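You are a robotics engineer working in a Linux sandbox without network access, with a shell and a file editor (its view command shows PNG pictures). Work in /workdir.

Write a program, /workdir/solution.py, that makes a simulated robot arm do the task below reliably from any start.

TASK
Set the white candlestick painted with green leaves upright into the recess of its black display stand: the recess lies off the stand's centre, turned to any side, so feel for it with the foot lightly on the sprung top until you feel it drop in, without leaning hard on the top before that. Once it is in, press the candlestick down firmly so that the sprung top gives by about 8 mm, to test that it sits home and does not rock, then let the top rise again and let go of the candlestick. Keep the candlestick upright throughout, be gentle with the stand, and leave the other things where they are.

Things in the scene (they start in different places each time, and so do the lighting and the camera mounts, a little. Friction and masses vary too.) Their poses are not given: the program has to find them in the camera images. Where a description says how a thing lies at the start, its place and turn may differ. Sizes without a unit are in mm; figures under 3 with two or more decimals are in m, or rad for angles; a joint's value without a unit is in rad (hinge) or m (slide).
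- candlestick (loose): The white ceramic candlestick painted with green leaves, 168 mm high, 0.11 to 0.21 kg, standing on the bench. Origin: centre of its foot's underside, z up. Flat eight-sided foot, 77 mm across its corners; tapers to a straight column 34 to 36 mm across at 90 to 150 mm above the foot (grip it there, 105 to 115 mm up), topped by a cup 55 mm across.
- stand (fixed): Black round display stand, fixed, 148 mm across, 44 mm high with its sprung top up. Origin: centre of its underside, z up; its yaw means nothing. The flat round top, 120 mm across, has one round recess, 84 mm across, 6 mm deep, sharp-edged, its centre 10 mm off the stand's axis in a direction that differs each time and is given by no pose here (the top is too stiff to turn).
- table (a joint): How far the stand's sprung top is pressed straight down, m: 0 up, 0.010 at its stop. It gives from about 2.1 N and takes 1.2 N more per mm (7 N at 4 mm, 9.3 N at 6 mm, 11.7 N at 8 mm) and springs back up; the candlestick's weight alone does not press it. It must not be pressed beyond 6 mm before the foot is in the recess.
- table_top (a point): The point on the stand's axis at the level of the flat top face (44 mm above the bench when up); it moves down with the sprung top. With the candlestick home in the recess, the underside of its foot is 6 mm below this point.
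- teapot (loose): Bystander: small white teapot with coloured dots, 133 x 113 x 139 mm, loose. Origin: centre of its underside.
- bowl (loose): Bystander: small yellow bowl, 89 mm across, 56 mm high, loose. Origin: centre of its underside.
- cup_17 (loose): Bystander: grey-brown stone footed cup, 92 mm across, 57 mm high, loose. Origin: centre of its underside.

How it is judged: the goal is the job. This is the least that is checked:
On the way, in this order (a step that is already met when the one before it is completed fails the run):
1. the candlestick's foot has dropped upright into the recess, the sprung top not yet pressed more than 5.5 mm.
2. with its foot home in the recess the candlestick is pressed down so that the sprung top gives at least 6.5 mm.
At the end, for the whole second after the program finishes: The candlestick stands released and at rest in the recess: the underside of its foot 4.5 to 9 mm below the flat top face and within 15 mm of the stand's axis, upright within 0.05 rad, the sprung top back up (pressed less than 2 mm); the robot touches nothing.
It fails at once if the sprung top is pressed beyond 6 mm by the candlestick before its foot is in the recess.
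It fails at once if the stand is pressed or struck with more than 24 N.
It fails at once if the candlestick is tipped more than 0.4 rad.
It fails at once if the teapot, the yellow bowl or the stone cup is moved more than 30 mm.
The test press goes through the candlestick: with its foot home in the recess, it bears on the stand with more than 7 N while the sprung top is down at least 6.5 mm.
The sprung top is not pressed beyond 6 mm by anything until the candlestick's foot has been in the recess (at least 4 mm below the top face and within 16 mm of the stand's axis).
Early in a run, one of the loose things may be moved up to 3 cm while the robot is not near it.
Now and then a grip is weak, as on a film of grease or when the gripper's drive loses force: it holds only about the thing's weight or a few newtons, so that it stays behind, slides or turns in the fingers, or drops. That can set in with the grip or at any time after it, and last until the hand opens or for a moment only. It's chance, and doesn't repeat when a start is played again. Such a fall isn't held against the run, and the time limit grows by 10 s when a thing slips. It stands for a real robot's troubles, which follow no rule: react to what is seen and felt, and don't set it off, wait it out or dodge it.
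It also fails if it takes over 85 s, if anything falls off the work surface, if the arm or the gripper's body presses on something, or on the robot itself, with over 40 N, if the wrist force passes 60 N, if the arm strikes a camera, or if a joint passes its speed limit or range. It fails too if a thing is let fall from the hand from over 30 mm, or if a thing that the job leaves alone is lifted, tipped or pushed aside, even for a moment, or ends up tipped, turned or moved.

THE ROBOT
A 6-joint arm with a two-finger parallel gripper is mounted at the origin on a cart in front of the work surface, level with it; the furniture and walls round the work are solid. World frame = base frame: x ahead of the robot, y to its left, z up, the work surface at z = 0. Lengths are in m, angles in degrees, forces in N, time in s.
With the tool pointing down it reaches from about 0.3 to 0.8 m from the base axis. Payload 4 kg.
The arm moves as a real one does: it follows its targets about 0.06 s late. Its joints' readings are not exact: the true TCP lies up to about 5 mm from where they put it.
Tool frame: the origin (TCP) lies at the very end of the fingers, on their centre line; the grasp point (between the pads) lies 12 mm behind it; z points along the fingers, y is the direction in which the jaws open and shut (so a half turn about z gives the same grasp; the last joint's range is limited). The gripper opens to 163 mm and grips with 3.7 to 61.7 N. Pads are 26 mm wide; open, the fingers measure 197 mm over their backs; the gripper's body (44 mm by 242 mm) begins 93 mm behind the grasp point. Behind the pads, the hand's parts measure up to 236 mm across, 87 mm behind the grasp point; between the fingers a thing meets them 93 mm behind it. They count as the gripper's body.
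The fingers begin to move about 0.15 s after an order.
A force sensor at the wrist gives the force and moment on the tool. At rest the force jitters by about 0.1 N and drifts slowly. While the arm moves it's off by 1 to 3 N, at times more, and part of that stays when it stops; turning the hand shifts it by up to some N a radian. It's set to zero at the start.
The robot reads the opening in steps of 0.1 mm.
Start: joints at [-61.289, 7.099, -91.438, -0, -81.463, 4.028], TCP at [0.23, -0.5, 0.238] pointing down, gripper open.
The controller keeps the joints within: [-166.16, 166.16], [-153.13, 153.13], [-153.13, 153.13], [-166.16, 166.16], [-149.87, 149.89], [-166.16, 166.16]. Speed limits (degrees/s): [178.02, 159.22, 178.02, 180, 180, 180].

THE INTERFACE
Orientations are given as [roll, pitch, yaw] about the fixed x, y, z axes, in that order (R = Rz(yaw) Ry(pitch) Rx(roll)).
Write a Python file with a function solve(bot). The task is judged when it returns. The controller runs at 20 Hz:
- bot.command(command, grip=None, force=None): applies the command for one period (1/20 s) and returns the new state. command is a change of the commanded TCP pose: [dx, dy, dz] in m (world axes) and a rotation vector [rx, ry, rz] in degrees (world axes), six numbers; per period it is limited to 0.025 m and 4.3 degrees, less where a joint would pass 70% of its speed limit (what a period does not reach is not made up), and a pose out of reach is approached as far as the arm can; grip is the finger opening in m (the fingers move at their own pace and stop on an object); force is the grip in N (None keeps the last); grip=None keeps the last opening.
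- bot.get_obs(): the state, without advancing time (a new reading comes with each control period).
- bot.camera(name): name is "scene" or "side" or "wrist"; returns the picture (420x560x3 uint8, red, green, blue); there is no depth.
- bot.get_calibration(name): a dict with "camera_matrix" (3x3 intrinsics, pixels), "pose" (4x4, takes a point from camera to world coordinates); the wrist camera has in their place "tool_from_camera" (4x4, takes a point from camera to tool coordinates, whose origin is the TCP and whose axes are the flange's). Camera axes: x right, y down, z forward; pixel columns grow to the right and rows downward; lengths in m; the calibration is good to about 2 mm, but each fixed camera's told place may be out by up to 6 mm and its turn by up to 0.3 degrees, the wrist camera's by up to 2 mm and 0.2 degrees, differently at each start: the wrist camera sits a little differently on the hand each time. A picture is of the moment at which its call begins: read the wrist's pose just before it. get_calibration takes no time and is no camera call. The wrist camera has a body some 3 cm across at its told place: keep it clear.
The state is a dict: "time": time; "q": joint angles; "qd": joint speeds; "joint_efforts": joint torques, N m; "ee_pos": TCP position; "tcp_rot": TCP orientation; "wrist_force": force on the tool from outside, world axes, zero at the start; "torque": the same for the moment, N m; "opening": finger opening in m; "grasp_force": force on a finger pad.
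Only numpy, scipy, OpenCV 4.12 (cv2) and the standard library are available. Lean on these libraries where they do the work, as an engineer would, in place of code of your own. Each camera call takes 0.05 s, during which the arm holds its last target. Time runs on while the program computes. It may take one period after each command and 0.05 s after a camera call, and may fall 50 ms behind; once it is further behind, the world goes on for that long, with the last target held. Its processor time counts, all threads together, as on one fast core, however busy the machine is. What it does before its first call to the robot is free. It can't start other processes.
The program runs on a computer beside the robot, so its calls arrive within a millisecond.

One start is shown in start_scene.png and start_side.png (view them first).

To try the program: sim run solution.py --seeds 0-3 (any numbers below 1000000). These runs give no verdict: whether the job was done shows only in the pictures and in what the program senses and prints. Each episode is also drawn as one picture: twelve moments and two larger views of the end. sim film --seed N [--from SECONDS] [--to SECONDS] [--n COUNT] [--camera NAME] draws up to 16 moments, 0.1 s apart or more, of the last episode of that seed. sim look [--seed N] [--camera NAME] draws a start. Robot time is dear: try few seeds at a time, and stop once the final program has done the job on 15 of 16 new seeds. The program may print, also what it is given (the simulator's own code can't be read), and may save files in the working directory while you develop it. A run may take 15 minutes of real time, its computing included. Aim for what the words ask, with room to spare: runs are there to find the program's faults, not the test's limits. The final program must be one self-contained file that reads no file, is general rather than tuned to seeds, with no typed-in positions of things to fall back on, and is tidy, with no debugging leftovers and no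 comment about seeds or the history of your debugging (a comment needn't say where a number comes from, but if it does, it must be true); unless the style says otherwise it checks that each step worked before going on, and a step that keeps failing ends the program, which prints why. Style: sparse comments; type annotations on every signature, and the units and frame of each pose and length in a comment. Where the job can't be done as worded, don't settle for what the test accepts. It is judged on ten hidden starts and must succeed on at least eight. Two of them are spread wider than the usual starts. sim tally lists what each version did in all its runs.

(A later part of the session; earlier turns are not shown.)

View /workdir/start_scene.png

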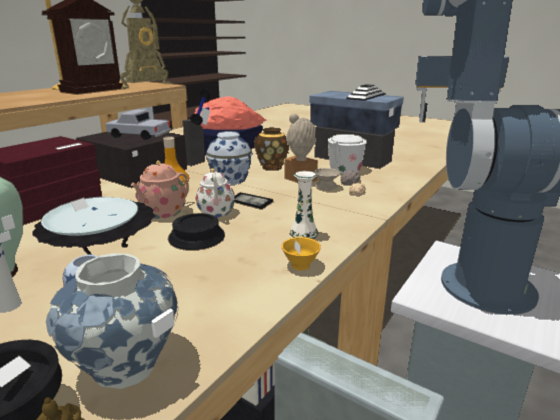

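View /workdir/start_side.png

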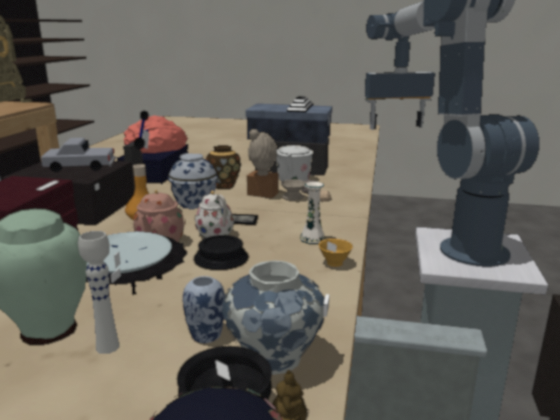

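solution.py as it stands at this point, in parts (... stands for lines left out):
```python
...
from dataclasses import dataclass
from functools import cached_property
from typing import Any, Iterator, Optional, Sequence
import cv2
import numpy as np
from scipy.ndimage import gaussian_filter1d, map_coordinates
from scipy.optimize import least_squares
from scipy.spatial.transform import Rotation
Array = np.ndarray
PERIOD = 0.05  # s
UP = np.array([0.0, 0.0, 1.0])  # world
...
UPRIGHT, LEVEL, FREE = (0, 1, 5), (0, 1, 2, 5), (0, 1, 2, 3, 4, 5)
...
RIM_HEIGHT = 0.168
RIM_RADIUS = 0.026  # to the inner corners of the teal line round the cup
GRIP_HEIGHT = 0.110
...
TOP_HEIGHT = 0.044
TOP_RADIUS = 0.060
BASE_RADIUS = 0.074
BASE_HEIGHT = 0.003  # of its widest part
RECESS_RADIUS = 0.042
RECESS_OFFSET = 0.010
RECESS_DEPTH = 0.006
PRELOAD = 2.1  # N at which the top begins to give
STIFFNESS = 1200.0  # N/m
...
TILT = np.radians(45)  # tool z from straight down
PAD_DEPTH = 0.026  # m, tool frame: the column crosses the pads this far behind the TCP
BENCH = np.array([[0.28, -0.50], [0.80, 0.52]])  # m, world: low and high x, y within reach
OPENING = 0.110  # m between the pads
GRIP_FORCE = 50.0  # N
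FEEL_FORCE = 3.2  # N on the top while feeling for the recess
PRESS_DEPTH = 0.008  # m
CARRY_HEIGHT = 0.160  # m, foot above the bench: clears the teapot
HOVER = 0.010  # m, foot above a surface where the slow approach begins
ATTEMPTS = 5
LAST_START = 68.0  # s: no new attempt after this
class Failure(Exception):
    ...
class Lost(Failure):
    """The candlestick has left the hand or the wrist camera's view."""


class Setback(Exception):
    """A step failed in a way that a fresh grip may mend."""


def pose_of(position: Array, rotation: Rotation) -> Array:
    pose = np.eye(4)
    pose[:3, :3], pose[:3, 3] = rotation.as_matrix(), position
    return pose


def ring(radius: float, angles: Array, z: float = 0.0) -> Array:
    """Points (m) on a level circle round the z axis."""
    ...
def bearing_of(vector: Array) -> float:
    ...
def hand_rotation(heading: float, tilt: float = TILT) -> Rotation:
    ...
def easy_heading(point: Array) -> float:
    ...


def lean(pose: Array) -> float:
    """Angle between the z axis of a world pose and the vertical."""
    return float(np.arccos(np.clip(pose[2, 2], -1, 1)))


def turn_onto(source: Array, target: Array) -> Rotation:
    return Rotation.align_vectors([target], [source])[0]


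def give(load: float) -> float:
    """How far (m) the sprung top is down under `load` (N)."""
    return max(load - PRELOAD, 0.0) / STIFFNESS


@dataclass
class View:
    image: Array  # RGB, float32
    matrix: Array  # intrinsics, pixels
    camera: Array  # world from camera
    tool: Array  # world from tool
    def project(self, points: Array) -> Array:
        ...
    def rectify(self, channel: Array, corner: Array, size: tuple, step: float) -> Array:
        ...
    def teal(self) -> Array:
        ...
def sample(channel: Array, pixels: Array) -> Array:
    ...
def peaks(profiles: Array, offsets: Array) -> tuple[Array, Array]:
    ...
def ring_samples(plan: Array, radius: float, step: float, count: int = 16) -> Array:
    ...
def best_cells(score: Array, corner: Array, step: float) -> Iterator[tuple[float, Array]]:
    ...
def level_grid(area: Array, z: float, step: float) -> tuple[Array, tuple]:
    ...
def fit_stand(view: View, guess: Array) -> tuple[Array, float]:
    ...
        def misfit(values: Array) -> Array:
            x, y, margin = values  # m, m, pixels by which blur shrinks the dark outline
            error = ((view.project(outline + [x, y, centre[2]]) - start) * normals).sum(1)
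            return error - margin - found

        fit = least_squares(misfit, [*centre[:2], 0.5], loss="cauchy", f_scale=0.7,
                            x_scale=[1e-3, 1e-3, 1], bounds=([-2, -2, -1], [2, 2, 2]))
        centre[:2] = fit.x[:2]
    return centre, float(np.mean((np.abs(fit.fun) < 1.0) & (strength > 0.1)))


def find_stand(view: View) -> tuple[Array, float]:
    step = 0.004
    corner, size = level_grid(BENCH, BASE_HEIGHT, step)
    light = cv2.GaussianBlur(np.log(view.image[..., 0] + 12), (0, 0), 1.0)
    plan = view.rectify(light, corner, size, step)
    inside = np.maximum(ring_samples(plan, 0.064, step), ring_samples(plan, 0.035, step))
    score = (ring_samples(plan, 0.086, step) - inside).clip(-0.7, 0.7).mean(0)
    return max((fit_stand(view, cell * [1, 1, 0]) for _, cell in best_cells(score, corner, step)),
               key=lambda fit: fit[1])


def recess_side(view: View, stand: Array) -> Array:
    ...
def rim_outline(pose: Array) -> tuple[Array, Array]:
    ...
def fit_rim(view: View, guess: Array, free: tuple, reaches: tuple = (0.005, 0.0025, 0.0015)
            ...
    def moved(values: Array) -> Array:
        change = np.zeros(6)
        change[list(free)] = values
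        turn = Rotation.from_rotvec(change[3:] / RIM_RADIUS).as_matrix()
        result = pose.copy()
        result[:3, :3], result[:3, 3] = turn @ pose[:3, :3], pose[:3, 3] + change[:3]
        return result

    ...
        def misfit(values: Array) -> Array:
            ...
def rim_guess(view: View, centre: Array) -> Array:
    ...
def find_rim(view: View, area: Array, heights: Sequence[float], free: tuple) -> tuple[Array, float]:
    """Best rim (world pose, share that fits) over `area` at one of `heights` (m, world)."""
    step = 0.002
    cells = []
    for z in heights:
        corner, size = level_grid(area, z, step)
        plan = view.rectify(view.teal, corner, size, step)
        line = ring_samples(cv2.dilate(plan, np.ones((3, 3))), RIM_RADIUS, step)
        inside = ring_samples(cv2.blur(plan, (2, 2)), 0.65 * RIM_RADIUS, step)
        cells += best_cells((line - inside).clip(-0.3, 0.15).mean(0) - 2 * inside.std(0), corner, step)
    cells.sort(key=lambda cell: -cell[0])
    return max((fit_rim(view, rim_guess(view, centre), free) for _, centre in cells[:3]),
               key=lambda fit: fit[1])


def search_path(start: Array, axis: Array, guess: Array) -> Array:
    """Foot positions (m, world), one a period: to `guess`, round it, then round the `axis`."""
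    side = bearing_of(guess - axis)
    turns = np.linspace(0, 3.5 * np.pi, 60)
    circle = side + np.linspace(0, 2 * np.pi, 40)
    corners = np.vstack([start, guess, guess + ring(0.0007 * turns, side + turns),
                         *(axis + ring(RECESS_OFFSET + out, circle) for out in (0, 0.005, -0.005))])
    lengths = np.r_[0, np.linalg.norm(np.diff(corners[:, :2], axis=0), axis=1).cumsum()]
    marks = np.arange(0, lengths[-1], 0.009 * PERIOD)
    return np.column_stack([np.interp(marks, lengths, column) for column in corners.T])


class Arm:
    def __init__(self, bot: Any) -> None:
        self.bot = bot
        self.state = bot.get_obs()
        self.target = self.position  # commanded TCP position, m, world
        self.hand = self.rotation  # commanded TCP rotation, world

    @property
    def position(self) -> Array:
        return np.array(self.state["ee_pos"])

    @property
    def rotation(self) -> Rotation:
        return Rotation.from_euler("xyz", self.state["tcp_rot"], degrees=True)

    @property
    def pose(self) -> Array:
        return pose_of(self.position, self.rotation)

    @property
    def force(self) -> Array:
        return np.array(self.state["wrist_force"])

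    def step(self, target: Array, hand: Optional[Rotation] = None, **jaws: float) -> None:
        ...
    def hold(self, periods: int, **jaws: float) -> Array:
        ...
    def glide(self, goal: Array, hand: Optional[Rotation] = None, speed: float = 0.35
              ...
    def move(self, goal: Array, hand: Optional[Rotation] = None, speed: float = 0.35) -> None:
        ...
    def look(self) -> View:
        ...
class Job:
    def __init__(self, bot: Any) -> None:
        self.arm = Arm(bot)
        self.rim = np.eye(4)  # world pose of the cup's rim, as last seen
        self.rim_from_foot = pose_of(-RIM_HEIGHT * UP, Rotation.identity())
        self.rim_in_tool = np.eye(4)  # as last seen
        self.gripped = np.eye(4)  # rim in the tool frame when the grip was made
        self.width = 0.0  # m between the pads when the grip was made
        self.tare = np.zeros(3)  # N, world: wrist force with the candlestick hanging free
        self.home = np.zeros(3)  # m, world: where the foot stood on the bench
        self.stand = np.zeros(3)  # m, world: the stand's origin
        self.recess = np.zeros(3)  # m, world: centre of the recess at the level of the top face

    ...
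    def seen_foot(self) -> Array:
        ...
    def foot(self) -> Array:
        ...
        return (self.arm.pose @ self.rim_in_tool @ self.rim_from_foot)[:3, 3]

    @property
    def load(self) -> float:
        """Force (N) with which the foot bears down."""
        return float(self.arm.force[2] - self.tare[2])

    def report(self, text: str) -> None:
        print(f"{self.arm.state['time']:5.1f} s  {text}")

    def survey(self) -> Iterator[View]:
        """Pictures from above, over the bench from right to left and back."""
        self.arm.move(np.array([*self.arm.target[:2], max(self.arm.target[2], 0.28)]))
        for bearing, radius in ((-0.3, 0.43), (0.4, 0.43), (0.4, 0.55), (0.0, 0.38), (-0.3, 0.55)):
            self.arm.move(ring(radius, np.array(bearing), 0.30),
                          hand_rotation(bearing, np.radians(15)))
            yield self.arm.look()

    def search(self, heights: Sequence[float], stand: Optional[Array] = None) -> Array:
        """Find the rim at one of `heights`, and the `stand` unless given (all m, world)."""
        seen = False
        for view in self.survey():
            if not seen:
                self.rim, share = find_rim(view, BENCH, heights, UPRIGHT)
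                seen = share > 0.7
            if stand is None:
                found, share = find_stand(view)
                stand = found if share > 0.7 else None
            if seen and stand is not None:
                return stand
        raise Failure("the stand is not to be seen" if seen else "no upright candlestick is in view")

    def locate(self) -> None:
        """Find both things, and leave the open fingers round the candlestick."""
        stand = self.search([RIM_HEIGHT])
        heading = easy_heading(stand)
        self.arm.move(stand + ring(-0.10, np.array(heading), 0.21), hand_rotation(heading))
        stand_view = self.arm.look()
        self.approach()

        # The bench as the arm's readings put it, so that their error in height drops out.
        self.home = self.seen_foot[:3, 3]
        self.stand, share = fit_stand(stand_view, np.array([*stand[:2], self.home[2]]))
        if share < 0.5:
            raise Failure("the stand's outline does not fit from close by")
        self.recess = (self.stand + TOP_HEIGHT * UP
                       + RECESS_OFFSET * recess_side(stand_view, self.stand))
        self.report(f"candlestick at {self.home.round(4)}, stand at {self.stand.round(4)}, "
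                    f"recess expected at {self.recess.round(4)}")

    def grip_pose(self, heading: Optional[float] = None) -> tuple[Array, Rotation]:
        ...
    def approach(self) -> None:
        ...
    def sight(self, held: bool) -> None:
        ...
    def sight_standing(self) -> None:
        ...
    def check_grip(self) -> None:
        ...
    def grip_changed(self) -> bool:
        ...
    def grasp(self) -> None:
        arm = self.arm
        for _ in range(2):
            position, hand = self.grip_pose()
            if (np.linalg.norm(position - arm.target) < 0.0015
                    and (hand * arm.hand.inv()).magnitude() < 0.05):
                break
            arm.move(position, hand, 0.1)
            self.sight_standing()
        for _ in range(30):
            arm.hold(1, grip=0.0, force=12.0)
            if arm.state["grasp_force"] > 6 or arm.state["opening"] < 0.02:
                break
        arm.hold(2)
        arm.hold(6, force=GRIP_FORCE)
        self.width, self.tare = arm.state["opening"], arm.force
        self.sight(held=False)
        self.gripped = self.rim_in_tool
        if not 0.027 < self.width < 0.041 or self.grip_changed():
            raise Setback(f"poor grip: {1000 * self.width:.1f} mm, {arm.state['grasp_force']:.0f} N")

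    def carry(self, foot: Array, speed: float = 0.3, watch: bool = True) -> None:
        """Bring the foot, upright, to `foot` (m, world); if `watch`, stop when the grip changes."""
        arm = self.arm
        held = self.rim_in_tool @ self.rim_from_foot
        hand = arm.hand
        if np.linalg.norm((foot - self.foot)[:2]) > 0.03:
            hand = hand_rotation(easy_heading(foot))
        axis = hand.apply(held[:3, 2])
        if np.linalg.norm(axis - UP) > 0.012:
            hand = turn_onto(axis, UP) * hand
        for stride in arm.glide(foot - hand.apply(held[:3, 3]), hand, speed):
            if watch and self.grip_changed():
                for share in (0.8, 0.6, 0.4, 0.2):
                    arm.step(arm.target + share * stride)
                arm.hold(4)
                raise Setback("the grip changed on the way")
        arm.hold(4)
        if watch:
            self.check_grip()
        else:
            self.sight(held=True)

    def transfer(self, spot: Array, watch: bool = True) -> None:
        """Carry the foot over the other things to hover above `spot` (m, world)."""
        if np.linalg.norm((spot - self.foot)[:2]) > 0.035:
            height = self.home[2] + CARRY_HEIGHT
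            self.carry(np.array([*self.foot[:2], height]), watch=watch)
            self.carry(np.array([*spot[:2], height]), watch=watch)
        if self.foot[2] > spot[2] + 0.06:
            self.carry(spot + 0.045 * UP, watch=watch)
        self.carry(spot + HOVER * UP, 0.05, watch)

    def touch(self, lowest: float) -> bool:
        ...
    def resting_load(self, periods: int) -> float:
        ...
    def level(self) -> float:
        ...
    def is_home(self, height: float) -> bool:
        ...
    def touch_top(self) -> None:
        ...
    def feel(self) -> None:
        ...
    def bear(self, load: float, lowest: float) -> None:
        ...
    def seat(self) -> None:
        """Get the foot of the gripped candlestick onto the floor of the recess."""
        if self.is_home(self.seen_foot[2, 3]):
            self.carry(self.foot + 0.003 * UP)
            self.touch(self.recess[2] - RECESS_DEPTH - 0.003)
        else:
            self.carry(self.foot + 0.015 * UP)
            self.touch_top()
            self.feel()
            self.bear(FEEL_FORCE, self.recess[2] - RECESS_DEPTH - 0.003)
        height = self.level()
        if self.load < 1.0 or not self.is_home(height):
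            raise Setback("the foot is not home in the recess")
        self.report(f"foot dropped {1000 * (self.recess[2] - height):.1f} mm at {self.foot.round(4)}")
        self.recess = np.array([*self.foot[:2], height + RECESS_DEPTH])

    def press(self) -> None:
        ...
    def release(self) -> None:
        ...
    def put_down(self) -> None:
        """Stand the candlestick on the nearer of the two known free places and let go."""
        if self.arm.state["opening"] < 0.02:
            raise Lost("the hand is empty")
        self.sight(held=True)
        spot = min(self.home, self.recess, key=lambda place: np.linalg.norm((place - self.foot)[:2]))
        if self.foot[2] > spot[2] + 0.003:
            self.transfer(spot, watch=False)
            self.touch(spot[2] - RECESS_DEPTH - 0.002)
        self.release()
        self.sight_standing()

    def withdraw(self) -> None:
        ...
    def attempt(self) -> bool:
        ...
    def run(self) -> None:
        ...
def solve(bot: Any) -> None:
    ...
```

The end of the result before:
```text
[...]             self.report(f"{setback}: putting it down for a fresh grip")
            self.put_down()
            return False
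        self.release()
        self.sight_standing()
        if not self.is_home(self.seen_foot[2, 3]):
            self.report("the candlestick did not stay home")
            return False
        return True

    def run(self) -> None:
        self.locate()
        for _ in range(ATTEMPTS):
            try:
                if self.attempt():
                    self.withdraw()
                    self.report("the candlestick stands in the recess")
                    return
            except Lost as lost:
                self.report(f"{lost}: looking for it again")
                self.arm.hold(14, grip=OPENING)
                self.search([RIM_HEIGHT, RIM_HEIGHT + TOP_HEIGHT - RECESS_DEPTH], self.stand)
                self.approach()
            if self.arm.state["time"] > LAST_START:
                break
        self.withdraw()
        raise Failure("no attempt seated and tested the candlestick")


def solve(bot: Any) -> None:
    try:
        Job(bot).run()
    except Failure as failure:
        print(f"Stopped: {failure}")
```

```bash
cd /workdir; python3 - <<'E'
s=open('solution.py').read()
def r(a,b):
    global s
    assert s.count(a)==1,a
    s=s.replace(a,b)
r("        cells += best_cells((line - inside).clip(-0.3, 0.15).mean(0) - 2 * inside.std(0), corner, step)","        score = (line - inside).clip(-0.3, 0.15).mean(0) - 2 * inside.std(0)\n        cells += best_cells(score, corner, step)")
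r('''raise Failure("the stand is not to be seen" if seen else "no upright candlestick is in view")''','''raise Failure("no stand is in view" if seen else "no upright candlestick is in view")''')
r('''raise Setback(f"poor grip: {1000 * self.width:.1f} mm, {arm.state['grasp_force']:.0f} N")''','''raise Setback(f"poor grip ({self.width:.4f} m, {arm.state['grasp_force']:.0f} N)")''')
r('''self.report(f"foot dropped {1000 * (self.recess[2] - height):.1f} mm at {self.foot.round(4)}")''','''self.report(f"foot home, {1000 * (self.recess[2] - height):.1f} mm below the top face")''')
r("key=lambda place: np.linalg.norm((place - self.foot)[:2]))","key=self.distance_to)")
r("if np.linalg.norm((foot - self.foot)[:2]) > 0.03:","if self.distance_to(foot) > 0.03:")
r("if np.linalg.norm((spot - self.foot)[:2]) > 0.035:","if self.distance_to(spot) > 0.035:")
r("    def report(",'''    def distance_to(self, point: Array) -> float:
        """Level distance (m) from the held foot to `point` (m, world)."""
        return float(np.linalg.norm((point - self.foot)[:2]))

    def report(''')
r('''        self.report(f"candlestick at {self.home.round(4)}, stand at {self.stand.round(4)}, "
                    f"recess expected at {self.recess.round(4)}")''','''        self.report(f"candlestick at {self.home[:2].round(3)}, stand at {self.stand[:2].round(3)}")''')
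r("rotation: Rotation) -> Array:\n",'rotation: Rotation) -> Array:\n    """Pose in the frame that `position` (m) and `rotation` share."""\n')
r("def turn_onto(source: Array, target: Array) -> Rotation:\n",'def turn_onto(source: Array, target: Array) -> Rotation:\n    """Least rotation between two directions given in the same frame."""\n')
r("def find_stand(view: View) -> tuple[Array, float]:\n",'def find_stand(view: View) -> tuple[Array, float]:\n    """Best dark disc on the bench: its origin (m, world) and the share of outline that fits."""\n')
r("            x, y, margin = values  # m, m, pixels by which blur shrinks the dark outline","            x, y, margin = values  # m, world; pixels by which the dark outline looks shrunk")
r("        change = np.zeros(6)\n","        change = np.zeros(6)  # m, world; turns as arc lengths at the rim\n")
r("def position(self) -> Array:\n",'def position(self) -> Array:  # TCP, m, world\n')
r("def rotation(self) -> Rotation:\n",'def rotation(self) -> Rotation:  # tool, world\n')
r("def pose(self) -> Array:\n",'def pose(self) -> Array:  # world from tool, m\n')
r("def force(self) -> Array:\n",'def force(self) -> Array:  # on the tool, N, world\n')
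r("Rotation.identity())\n        self.rim_in_tool = np.eye(4)  # as last seen","Rotation.identity())  # foot, rim frame\n        self.rim_in_tool = np.eye(4)  # pose of the rim in the tool frame, as last seen")
r("# rim in the tool frame when the grip was made","# the same when the grip was made")
r("    matrix: Array  # intrinsics, pixels\n    camera: Array  # world from camera\n    tool: Array  # world from tool","    matrix: Array  # intrinsics, pixels\n    camera: Array  # world from camera, m\n    tool: Array  # world from tool, m")
r("        self.arm.move(np.array([*self.arm.target[:2], max(","        # TCP places (m, world) high above the things, by bearing and distance from the base.\n        self.arm.move(np.array([*self.arm.target[:2], max(")
open('solution.py','w').write(s)
E
awk 'length>100{print FNR}' solution.py; python3 -c "import solution"; sim run solution.py --seeds 100-107
```

```text
seed 100: ran (30.21 s, 0.11 s of it while the program computed)
  peaks (forces smoothed over 0.04 s; joint_speed as a share of its limit): {'wrist_N': 9.68, 'joint_speed': 0.34}
  printed:
     10.1 s  candlestick at [ 0.531 -0.149], stand at [0.595 0.144]
     22.5 s  foot home, 5.9 mm below the top face
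     24.5 s  pressed 7.9 mm with 11.4 N, lean 0.006 rad
     28.9 s  the candlestick stands in the recess
seed 101: ran (32.15 s, 0.15 s of it while the program computed)
  peaks (forces smoothed over 0.04 s; joint_speed as a share of its limit): {'wrist_N': 10.16, 'joint_speed': 0.44}
  printed:
     11.8 s  candlestick at [ 0.522 -0.054], stand at [0.436 0.299]
     24.4 s  foot home, 5.8 mm below the top face
     26.4 s  pressed 7.9 mm with 11.4 N, lean 0.012 rad
     30.9 s  the candlestick stands in the recess
seed 102: ran (32.09 s, 0.14 s of it while the program computed)
  peaks (forces smoothed over 0.04 s; joint_speed as a share of its limit): {'wrist_N': 10.51, 'joint_speed': 0.3}
  printed:
     10.8 s  candlestick at [ 0.365 -0.238], stand at [0.535 0.24 ]
     24.3 s  foot home, 5.4 mm below the top face
     26.3 s  pressed 8.3 mm with 11.6 N, lean 0.003 rad
     30.8 s  the candlestick stands in the recess
seed 103: ran (30.22 s, 0.12 s of it while the program computed)
  peaks (forces smoothed over 0.04 s; joint_speed as a share of its limit): {'wrist_N': 10.64, 'joint_speed': 0.36}
  printed:
     10.5 s  candlestick at [ 0.42  -0.204], stand at [0.494 0.096]
     22.5 s  foot home, 5.9 mm below the top face
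     24.5 s  pressed 8.1 mm with 11.5 N, lean 0.002 rad
     28.9 s  the candlestick stands in the recess
seed 104: ran (35.58 s, 0.18 s of it while the program computed)
  peaks (forces smoothed over 0.04 s; joint_speed as a share of its limit): {'wrist_N': 10.56, 'joint_speed': 0.45}
  printed:
     11.9 s  candlestick at [ 0.522 -0.219], stand at [0.555 0.341]
     18.3 s  the candlestick slipped 5.8 mm and 0.03 rad: putting it down for a fresh grip
     27.6 s  foot home, 5.9 mm below the top face
     30.0 s  pressed 7.9 mm with 11.6 N, lean 0.005 rad
     34.3 s  the candlestick stands in the recess
seed 105: ran (36.91 s, 0.11 s of it while the program computed)
  peaks (forces smoothed over 0.04 s; joint_speed as a share of its limit): {'wrist_N': 9.89, 'joint_speed': 0.34}
  printed:
     10.2 s  candlestick at [ 0.588 -0.105], stand at [0.543 0.161]
     21.1 s  the candlestick slipped 5.9 mm and 0.11 rad: putting it down for a fresh grip
     29.2 s  foot home, 6.0 mm below the top face
     31.2 s  pressed 7.8 mm with 11.6 N, lean 0.002 rad
     35.6 s  the candlestick stands in the recess
seed 106: ran (32.1 s, 0.25 s of it while the program computed)
  peaks (forces smoothed over 0.04 s; joint_speed as a share of its limit): {'wrist_N': 10.69, 'joint_speed': 0.55}
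  printed:
     11.8 s  candlestick at [ 0.631 -0.229], stand at [0.479 0.164]
     24.6 s  foot home, 5.9 mm below the top face
     26.6 s  pressed 7.9 mm with 11.5 N, lean 0.003 rad
     30.8 s  the candlestick stands in the recess
seed 107: ran (31.03 s, 0.08 s of it while the program computed)
  peaks (forces smoothed over 0.04 s; joint_speed as a share of its limit): {'wrist_N': 9.72, 'joint_speed': 0.36}
  printed:
     10.2 s  candlestick at [ 0.605 -0.272], stand at [0.537 0.095]
     23.4 s  foot home, 5.7 mm below the top face
     25.5 s  pressed 7.9 mm with 11.5 N, lean 0.015 rad
     29.7 s  the candlestick stands in the recess
seed 100 drawn, picture: /workdir/pics/film_25_100.png
seed 101 drawn, picture: /workdir/pics/film_25_101.png
seed 102 drawn, picture: /workdir/pics/film_25_102.png
seed 103 drawn, picture: /workdir/pics/film_25_103.png
seed 104 drawn, picture: /workdir/pics/film_25_104.png
seed 105 drawn, picture: /workdir/pics/film_25_105.png
seed 106 drawn, picture: /workdir/pics/film_25_106.png
seed 107 drawn, picture: /workdir/pics/film_25_107.png
8 run
```

```bash
cd /workdir; sim film --seed 107 --from 7.5 --to 13.5 --n 6 --camera side; sim film --seed 106 --from 9 --to 15 --n 6 --camera side; sim run solution.py --seeds 108-115; ls pics | grep part
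```

View /workdir/pics/film_25_107.png

```text
picture: /workdir/pics/part_1_107.png
picture: /workdir/pics/part_2_106.png
seed 108: ran (29.16 s, 0.11 s of it while the program computed)
  peaks (forces smoothed over 0.04 s; joint_speed as a share of its limit): {'wrist_N': 10.58, 'joint_speed': 0.35}
  printed:
      9.9 s  candlestick at [ 0.475 -0.073], stand at [0.461 0.098]
     21.4 s  foot home, 5.8 mm below the top face
     23.7 s  pressed 8.1 mm with 11.7 N, lean 0.012 rad
     27.9 s  the candlestick stands in the recess
seed 109: ran (40.06 s, 0.11 s of it while the program computed)
  peaks (forces smoothed over 0.04 s; joint_speed as a share of its limit): {'wrist_N': 11.3, 'joint_speed': 0.34}
  printed:
      9.6 s  candlestick at [ 0.447 -0.027], stand at [0.601 0.153]
     12.7 s  the candlestick slipped 3.1 mm and 0.01 rad: putting it down for a fresh grip
     32.2 s  foot home, 5.9 mm below the top face
     34.3 s  pressed 8.0 mm with 11.7 N, lean 0.001 rad
     38.8 s  the candlestick stands in the recess
seed 110: ran (33.11 s, 0.11 s of it while the program computed)
  peaks (forces smoothed over 0.04 s; joint_speed as a share of its limit): {'wrist_N': 10.0, 'joint_speed': 0.46}
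  printed:
     12.0 s  candlestick at [ 0.499 -0.28 ], stand at [0.45  0.258]
     25.4 s  foot home, 6.0 mm below the top face
     27.7 s  pressed 7.9 mm with 11.6 N, lean 0.007 rad
     31.8 s  the candlestick stands in the recess
seed 111: ran (30.16 s, 0.11 s of it while the program computed)
  peaks (forces smoothed over 0.04 s; joint_speed as a share of its limit): {'wrist_N': 9.88, 'joint_speed': 0.33}
  printed:
     10.1 s  candlestick at [ 0.412 -0.075], stand at [0.632 0.182]
     22.6 s  foot home, 5.9 mm below the top face
     24.7 s  pressed 7.8 mm with 11.6 N, lean 0.006 rad
     28.9 s  the candlestick stands in the recess
seed 112: ran (30.32 s, 0.12 s of it while the program computed)
  peaks (forces smoothed over 0.04 s; joint_speed as a share of its limit): {'wrist_N': 10.5, 'joint_speed': 0.31}
  printed:
     10.6 s  candlestick at [ 0.471 -0.088], stand at [0.493 0.207]
     22.9 s  foot home, 6.0 mm below the top face
     24.9 s  pressed 7.8 mm with 11.6 N, lean 0.008 rad
     29.0 s  the candlestick stands in the recess
seed 113: ran (30.89 s, 0.14 s of it while the program computed)
  peaks (forces smoothed over 0.04 s; joint_speed as a share of its limit): {'wrist_N': 10.23, 'joint_speed': 0.31}
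  printed:
     10.5 s  candlestick at [ 0.518 -0.197], stand at [0.569 0.212]
     23.2 s  foot home, 5.8 mm below the top face
     25.1 s  pressed 7.9 mm with 11.6 N, lean 0.002 rad
     29.6 s  the candlestick stands in the recess
seed 114: ran (31.2 s, 0.1 s of it while the program computed)
  peaks (forces smoothed over 0.04 s; joint_speed as a share of its limit): {'wrist_N': 9.81, 'joint_speed': 0.34}
  printed:
     11.1 s  candlestick at [ 0.588 -0.257], stand at [0.525 0.138]
     23.9 s  foot home, 6.0 mm below the top face
     25.8 s  pressed 7.9 mm with 11.5 N, lean 0.004 rad
     29.9 s  the candlestick stands in the recess
seed 115: ran (30.58 s, 0.13 s of it while the program computed)
  peaks (forces smoothed over 0.04 s; joint_speed as a share of its limit): {'wrist_N': 11.16, 'joint_speed': 0.34}
  printed:
     10.0 s  candlestick at [ 0.394 -0.136], stand at [0.565 0.13 ]
     23.1 s  foot home, 5.6 mm below the top face
     25.1 s  pressed 7.6 mm with 11.4 N, lean 0.027 rad
     29.3 s  the candlestick stands in the recess
seed 108 drawn, picture: /workdir/pics/film_33_108.png
seed 109 drawn, picture: /workdir/pics/film_33_109.png
seed 110 drawn, picture: /workdir/pics/film_33_110.png
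seed 111 drawn, picture: /workdir/pics/film_33_111.png
seed 112 drawn, picture: /workdir/pics/film_33_112.png
seed 113 drawn, picture: /workdir/pics/film_33_113.png
seed 114 drawn, picture: /workdir/pics/film_33_114.png
seed 115 drawn, picture: /workdir/pics/film_33_115.png
8 run
part_0_6.png
part_1_107.png
part_2_106.png
```

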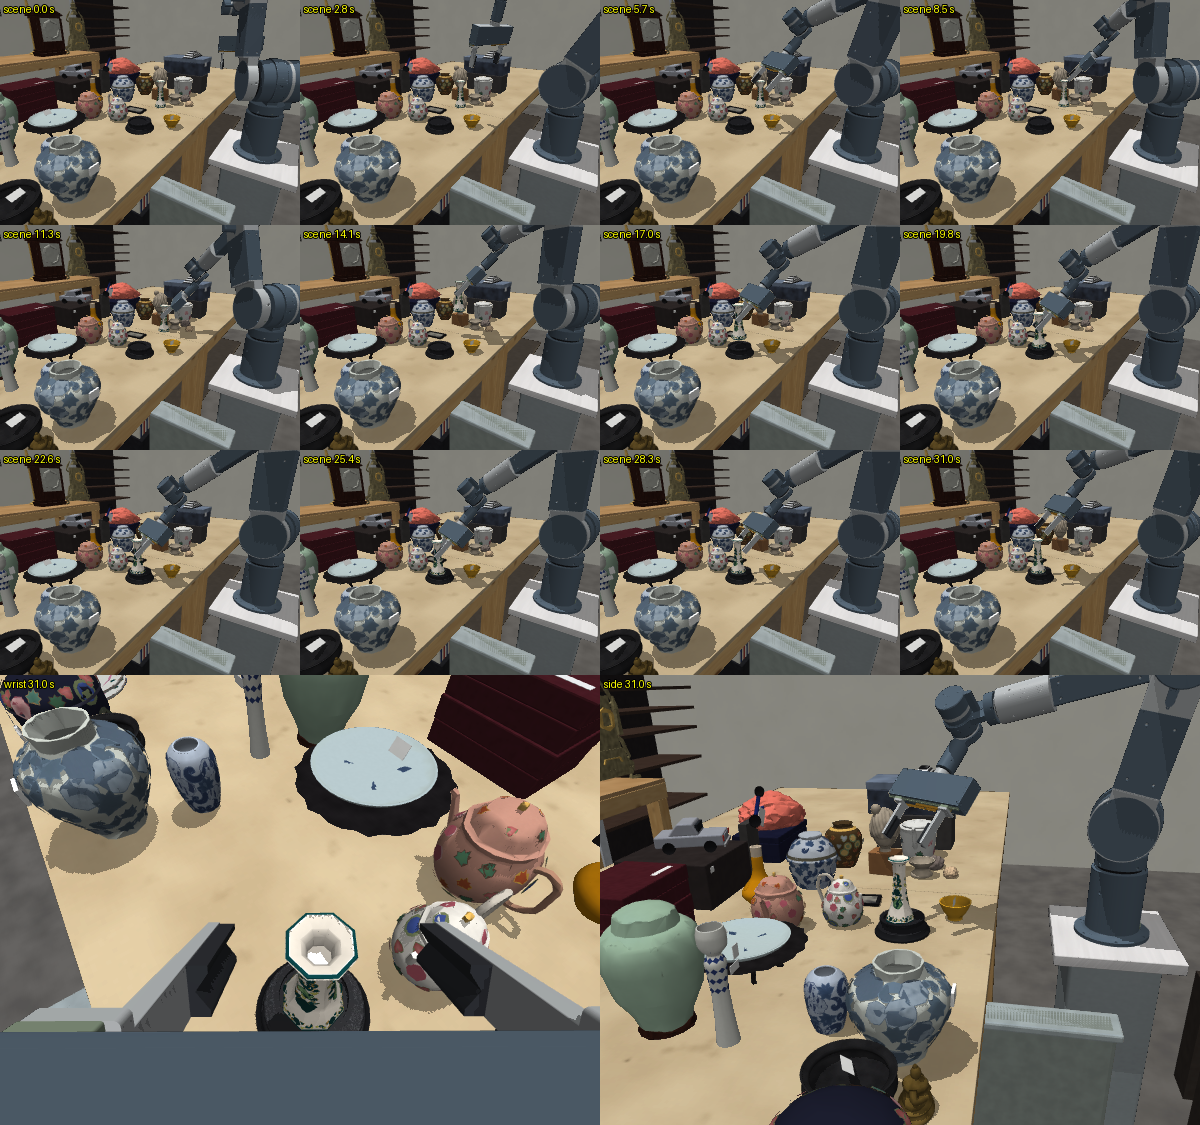

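```bash
cd /workdir; python3 -c "
import cv2,numpy as np,glob
F=sorted(glob.glob('pics/film_25_1*')+glob.glob('pics/film_33_1*'))
I=[cv2.resize(cv2.imread(f)[800:1000,760:1020],None,fx=1.6,fy=1.6,interpolation=cv2.INTER_CUBIC) for f in F]
cv2.imwrite('m.png',np.vstack([np.hstack(I[i:i+4]) for i in range(0,16,4)]))
a,b=cv2.imread('pics/part_1_107.png'),cv2.imread('pics/part_2_106.png');cv2.imwrite('m2.png',np.vstack([a,b]))"; sim tally solution.py
```

View /workdir/m.png

View /workdir/m2.png

```text
version 1, p0.py: 1 runs, on seeds 0; peak wrist force 0 N, highest fall 0 mm, largest shift of a thing to be left alone 0 mm
version 2, p1.py: 1 runs, on seeds 0; peak wrist force 1 N, highest fall 0 mm, largest shift of a thing to be left alone 0 mm
version 3, dev.py: 1 runs, on seeds 0; peak wrist force 8 N, highest fall 0 mm, largest shift of a thing to be left alone 0 mm
version 4, dev.py: 2 runs, on seeds 1-2; peak wrist force 10 N, highest fall 0 mm, largest shift of a thing to be left alone 0 mm
version 5, dev.py: 6 runs, on seeds 3-8; peak wrist force 11 N, highest fall 0 mm, largest shift of a thing to be left alone 0 mm
version 6, dev_side.py: 1 runs, on seeds 9; peak wrist force 10 N, highest fall 0 mm, largest shift of a thing to be left alone 0 mm
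version 7, dev_air.py: 1 runs, on seeds 10; peak wrist force 1 N, highest fall 0 mm, largest shift of a thing to be left alone 0 mm
version 8, dev_press.py: 1 runs, on seeds 11; peak wrist force 1 N, highest fall 0 mm, largest shift of a thing to be left alone 0 mm
version 9, dev_air.py: 1 runs, on seeds 10; peak wrist force 9 N, highest fall 3 mm, largest shift of a thing to be left alone 0 mm
version 10, dev_press.py: 1 runs, on seeds 11; peak wrist force 10 N, highest fall 0 mm, largest shift of a thing to be left alone 0 mm
version 11, dev_press.py: 1 runs, on seeds 12; peak wrist force 10 N, highest fall 0 mm, largest shift of a thing to be left alone 0 mm
version 12, solution.py as it stands: 16 runs, on seeds 100-115; peak wrist force 11 N, highest fall 2 mm, largest shift of a thing to be left alone 0 mm
```

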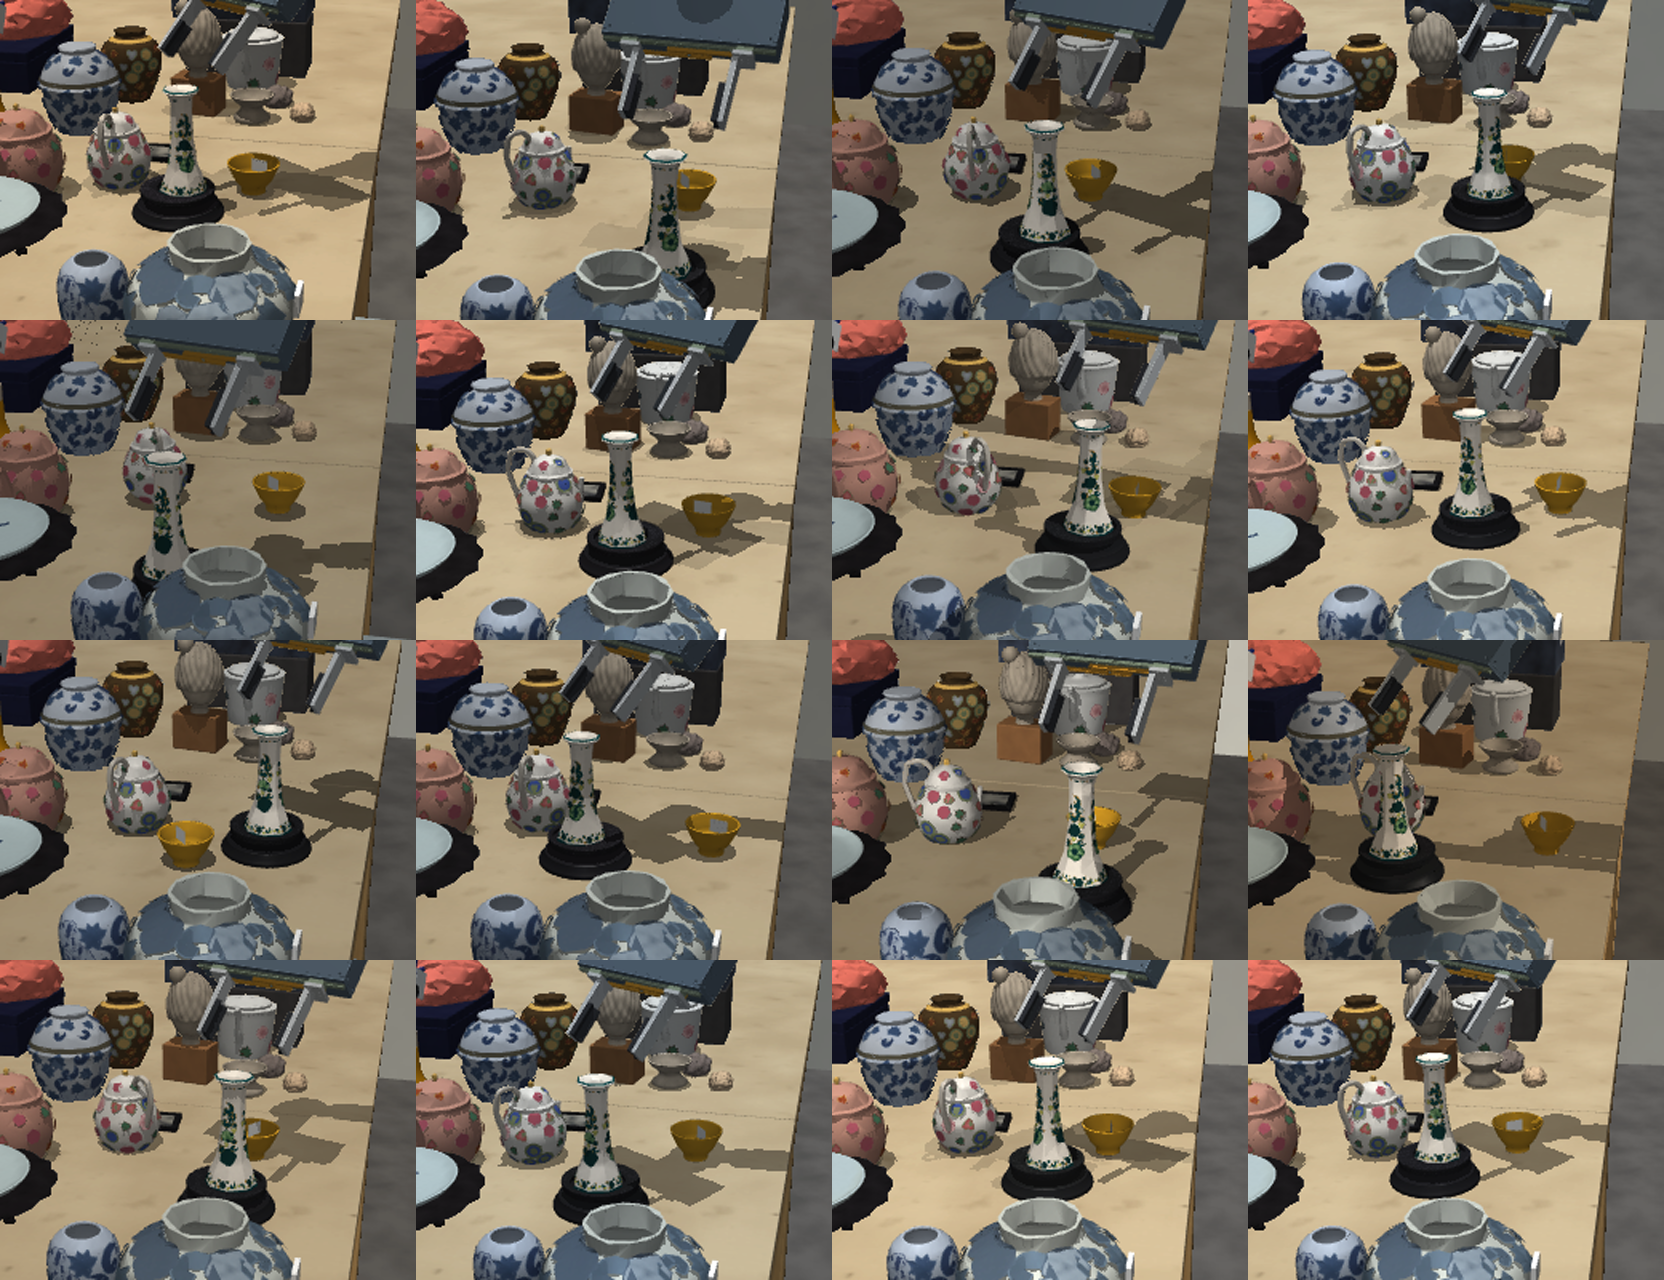

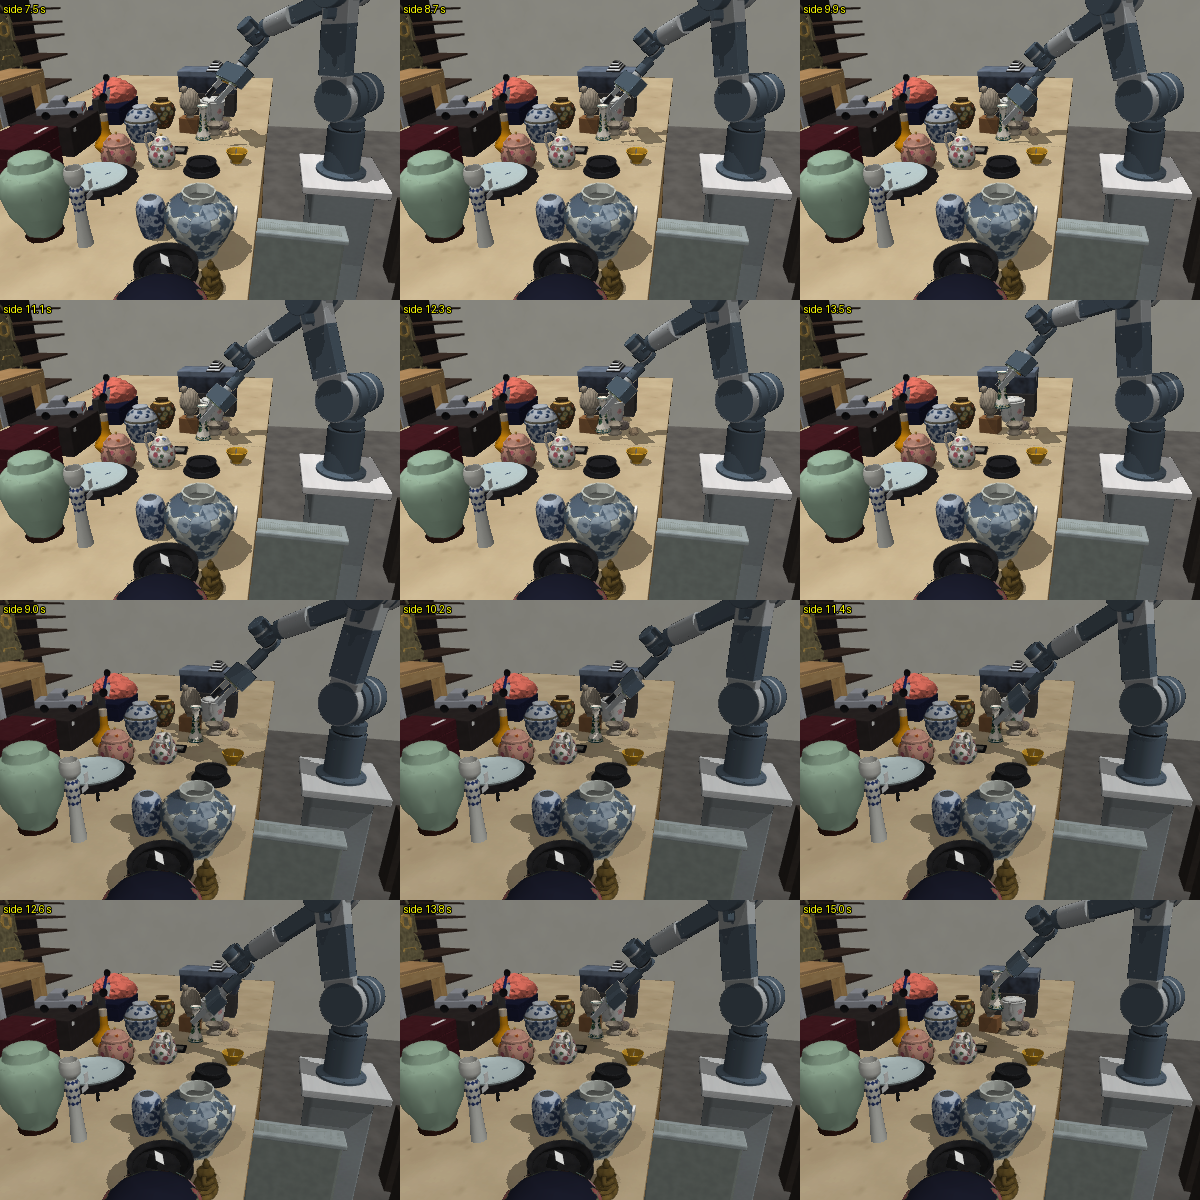

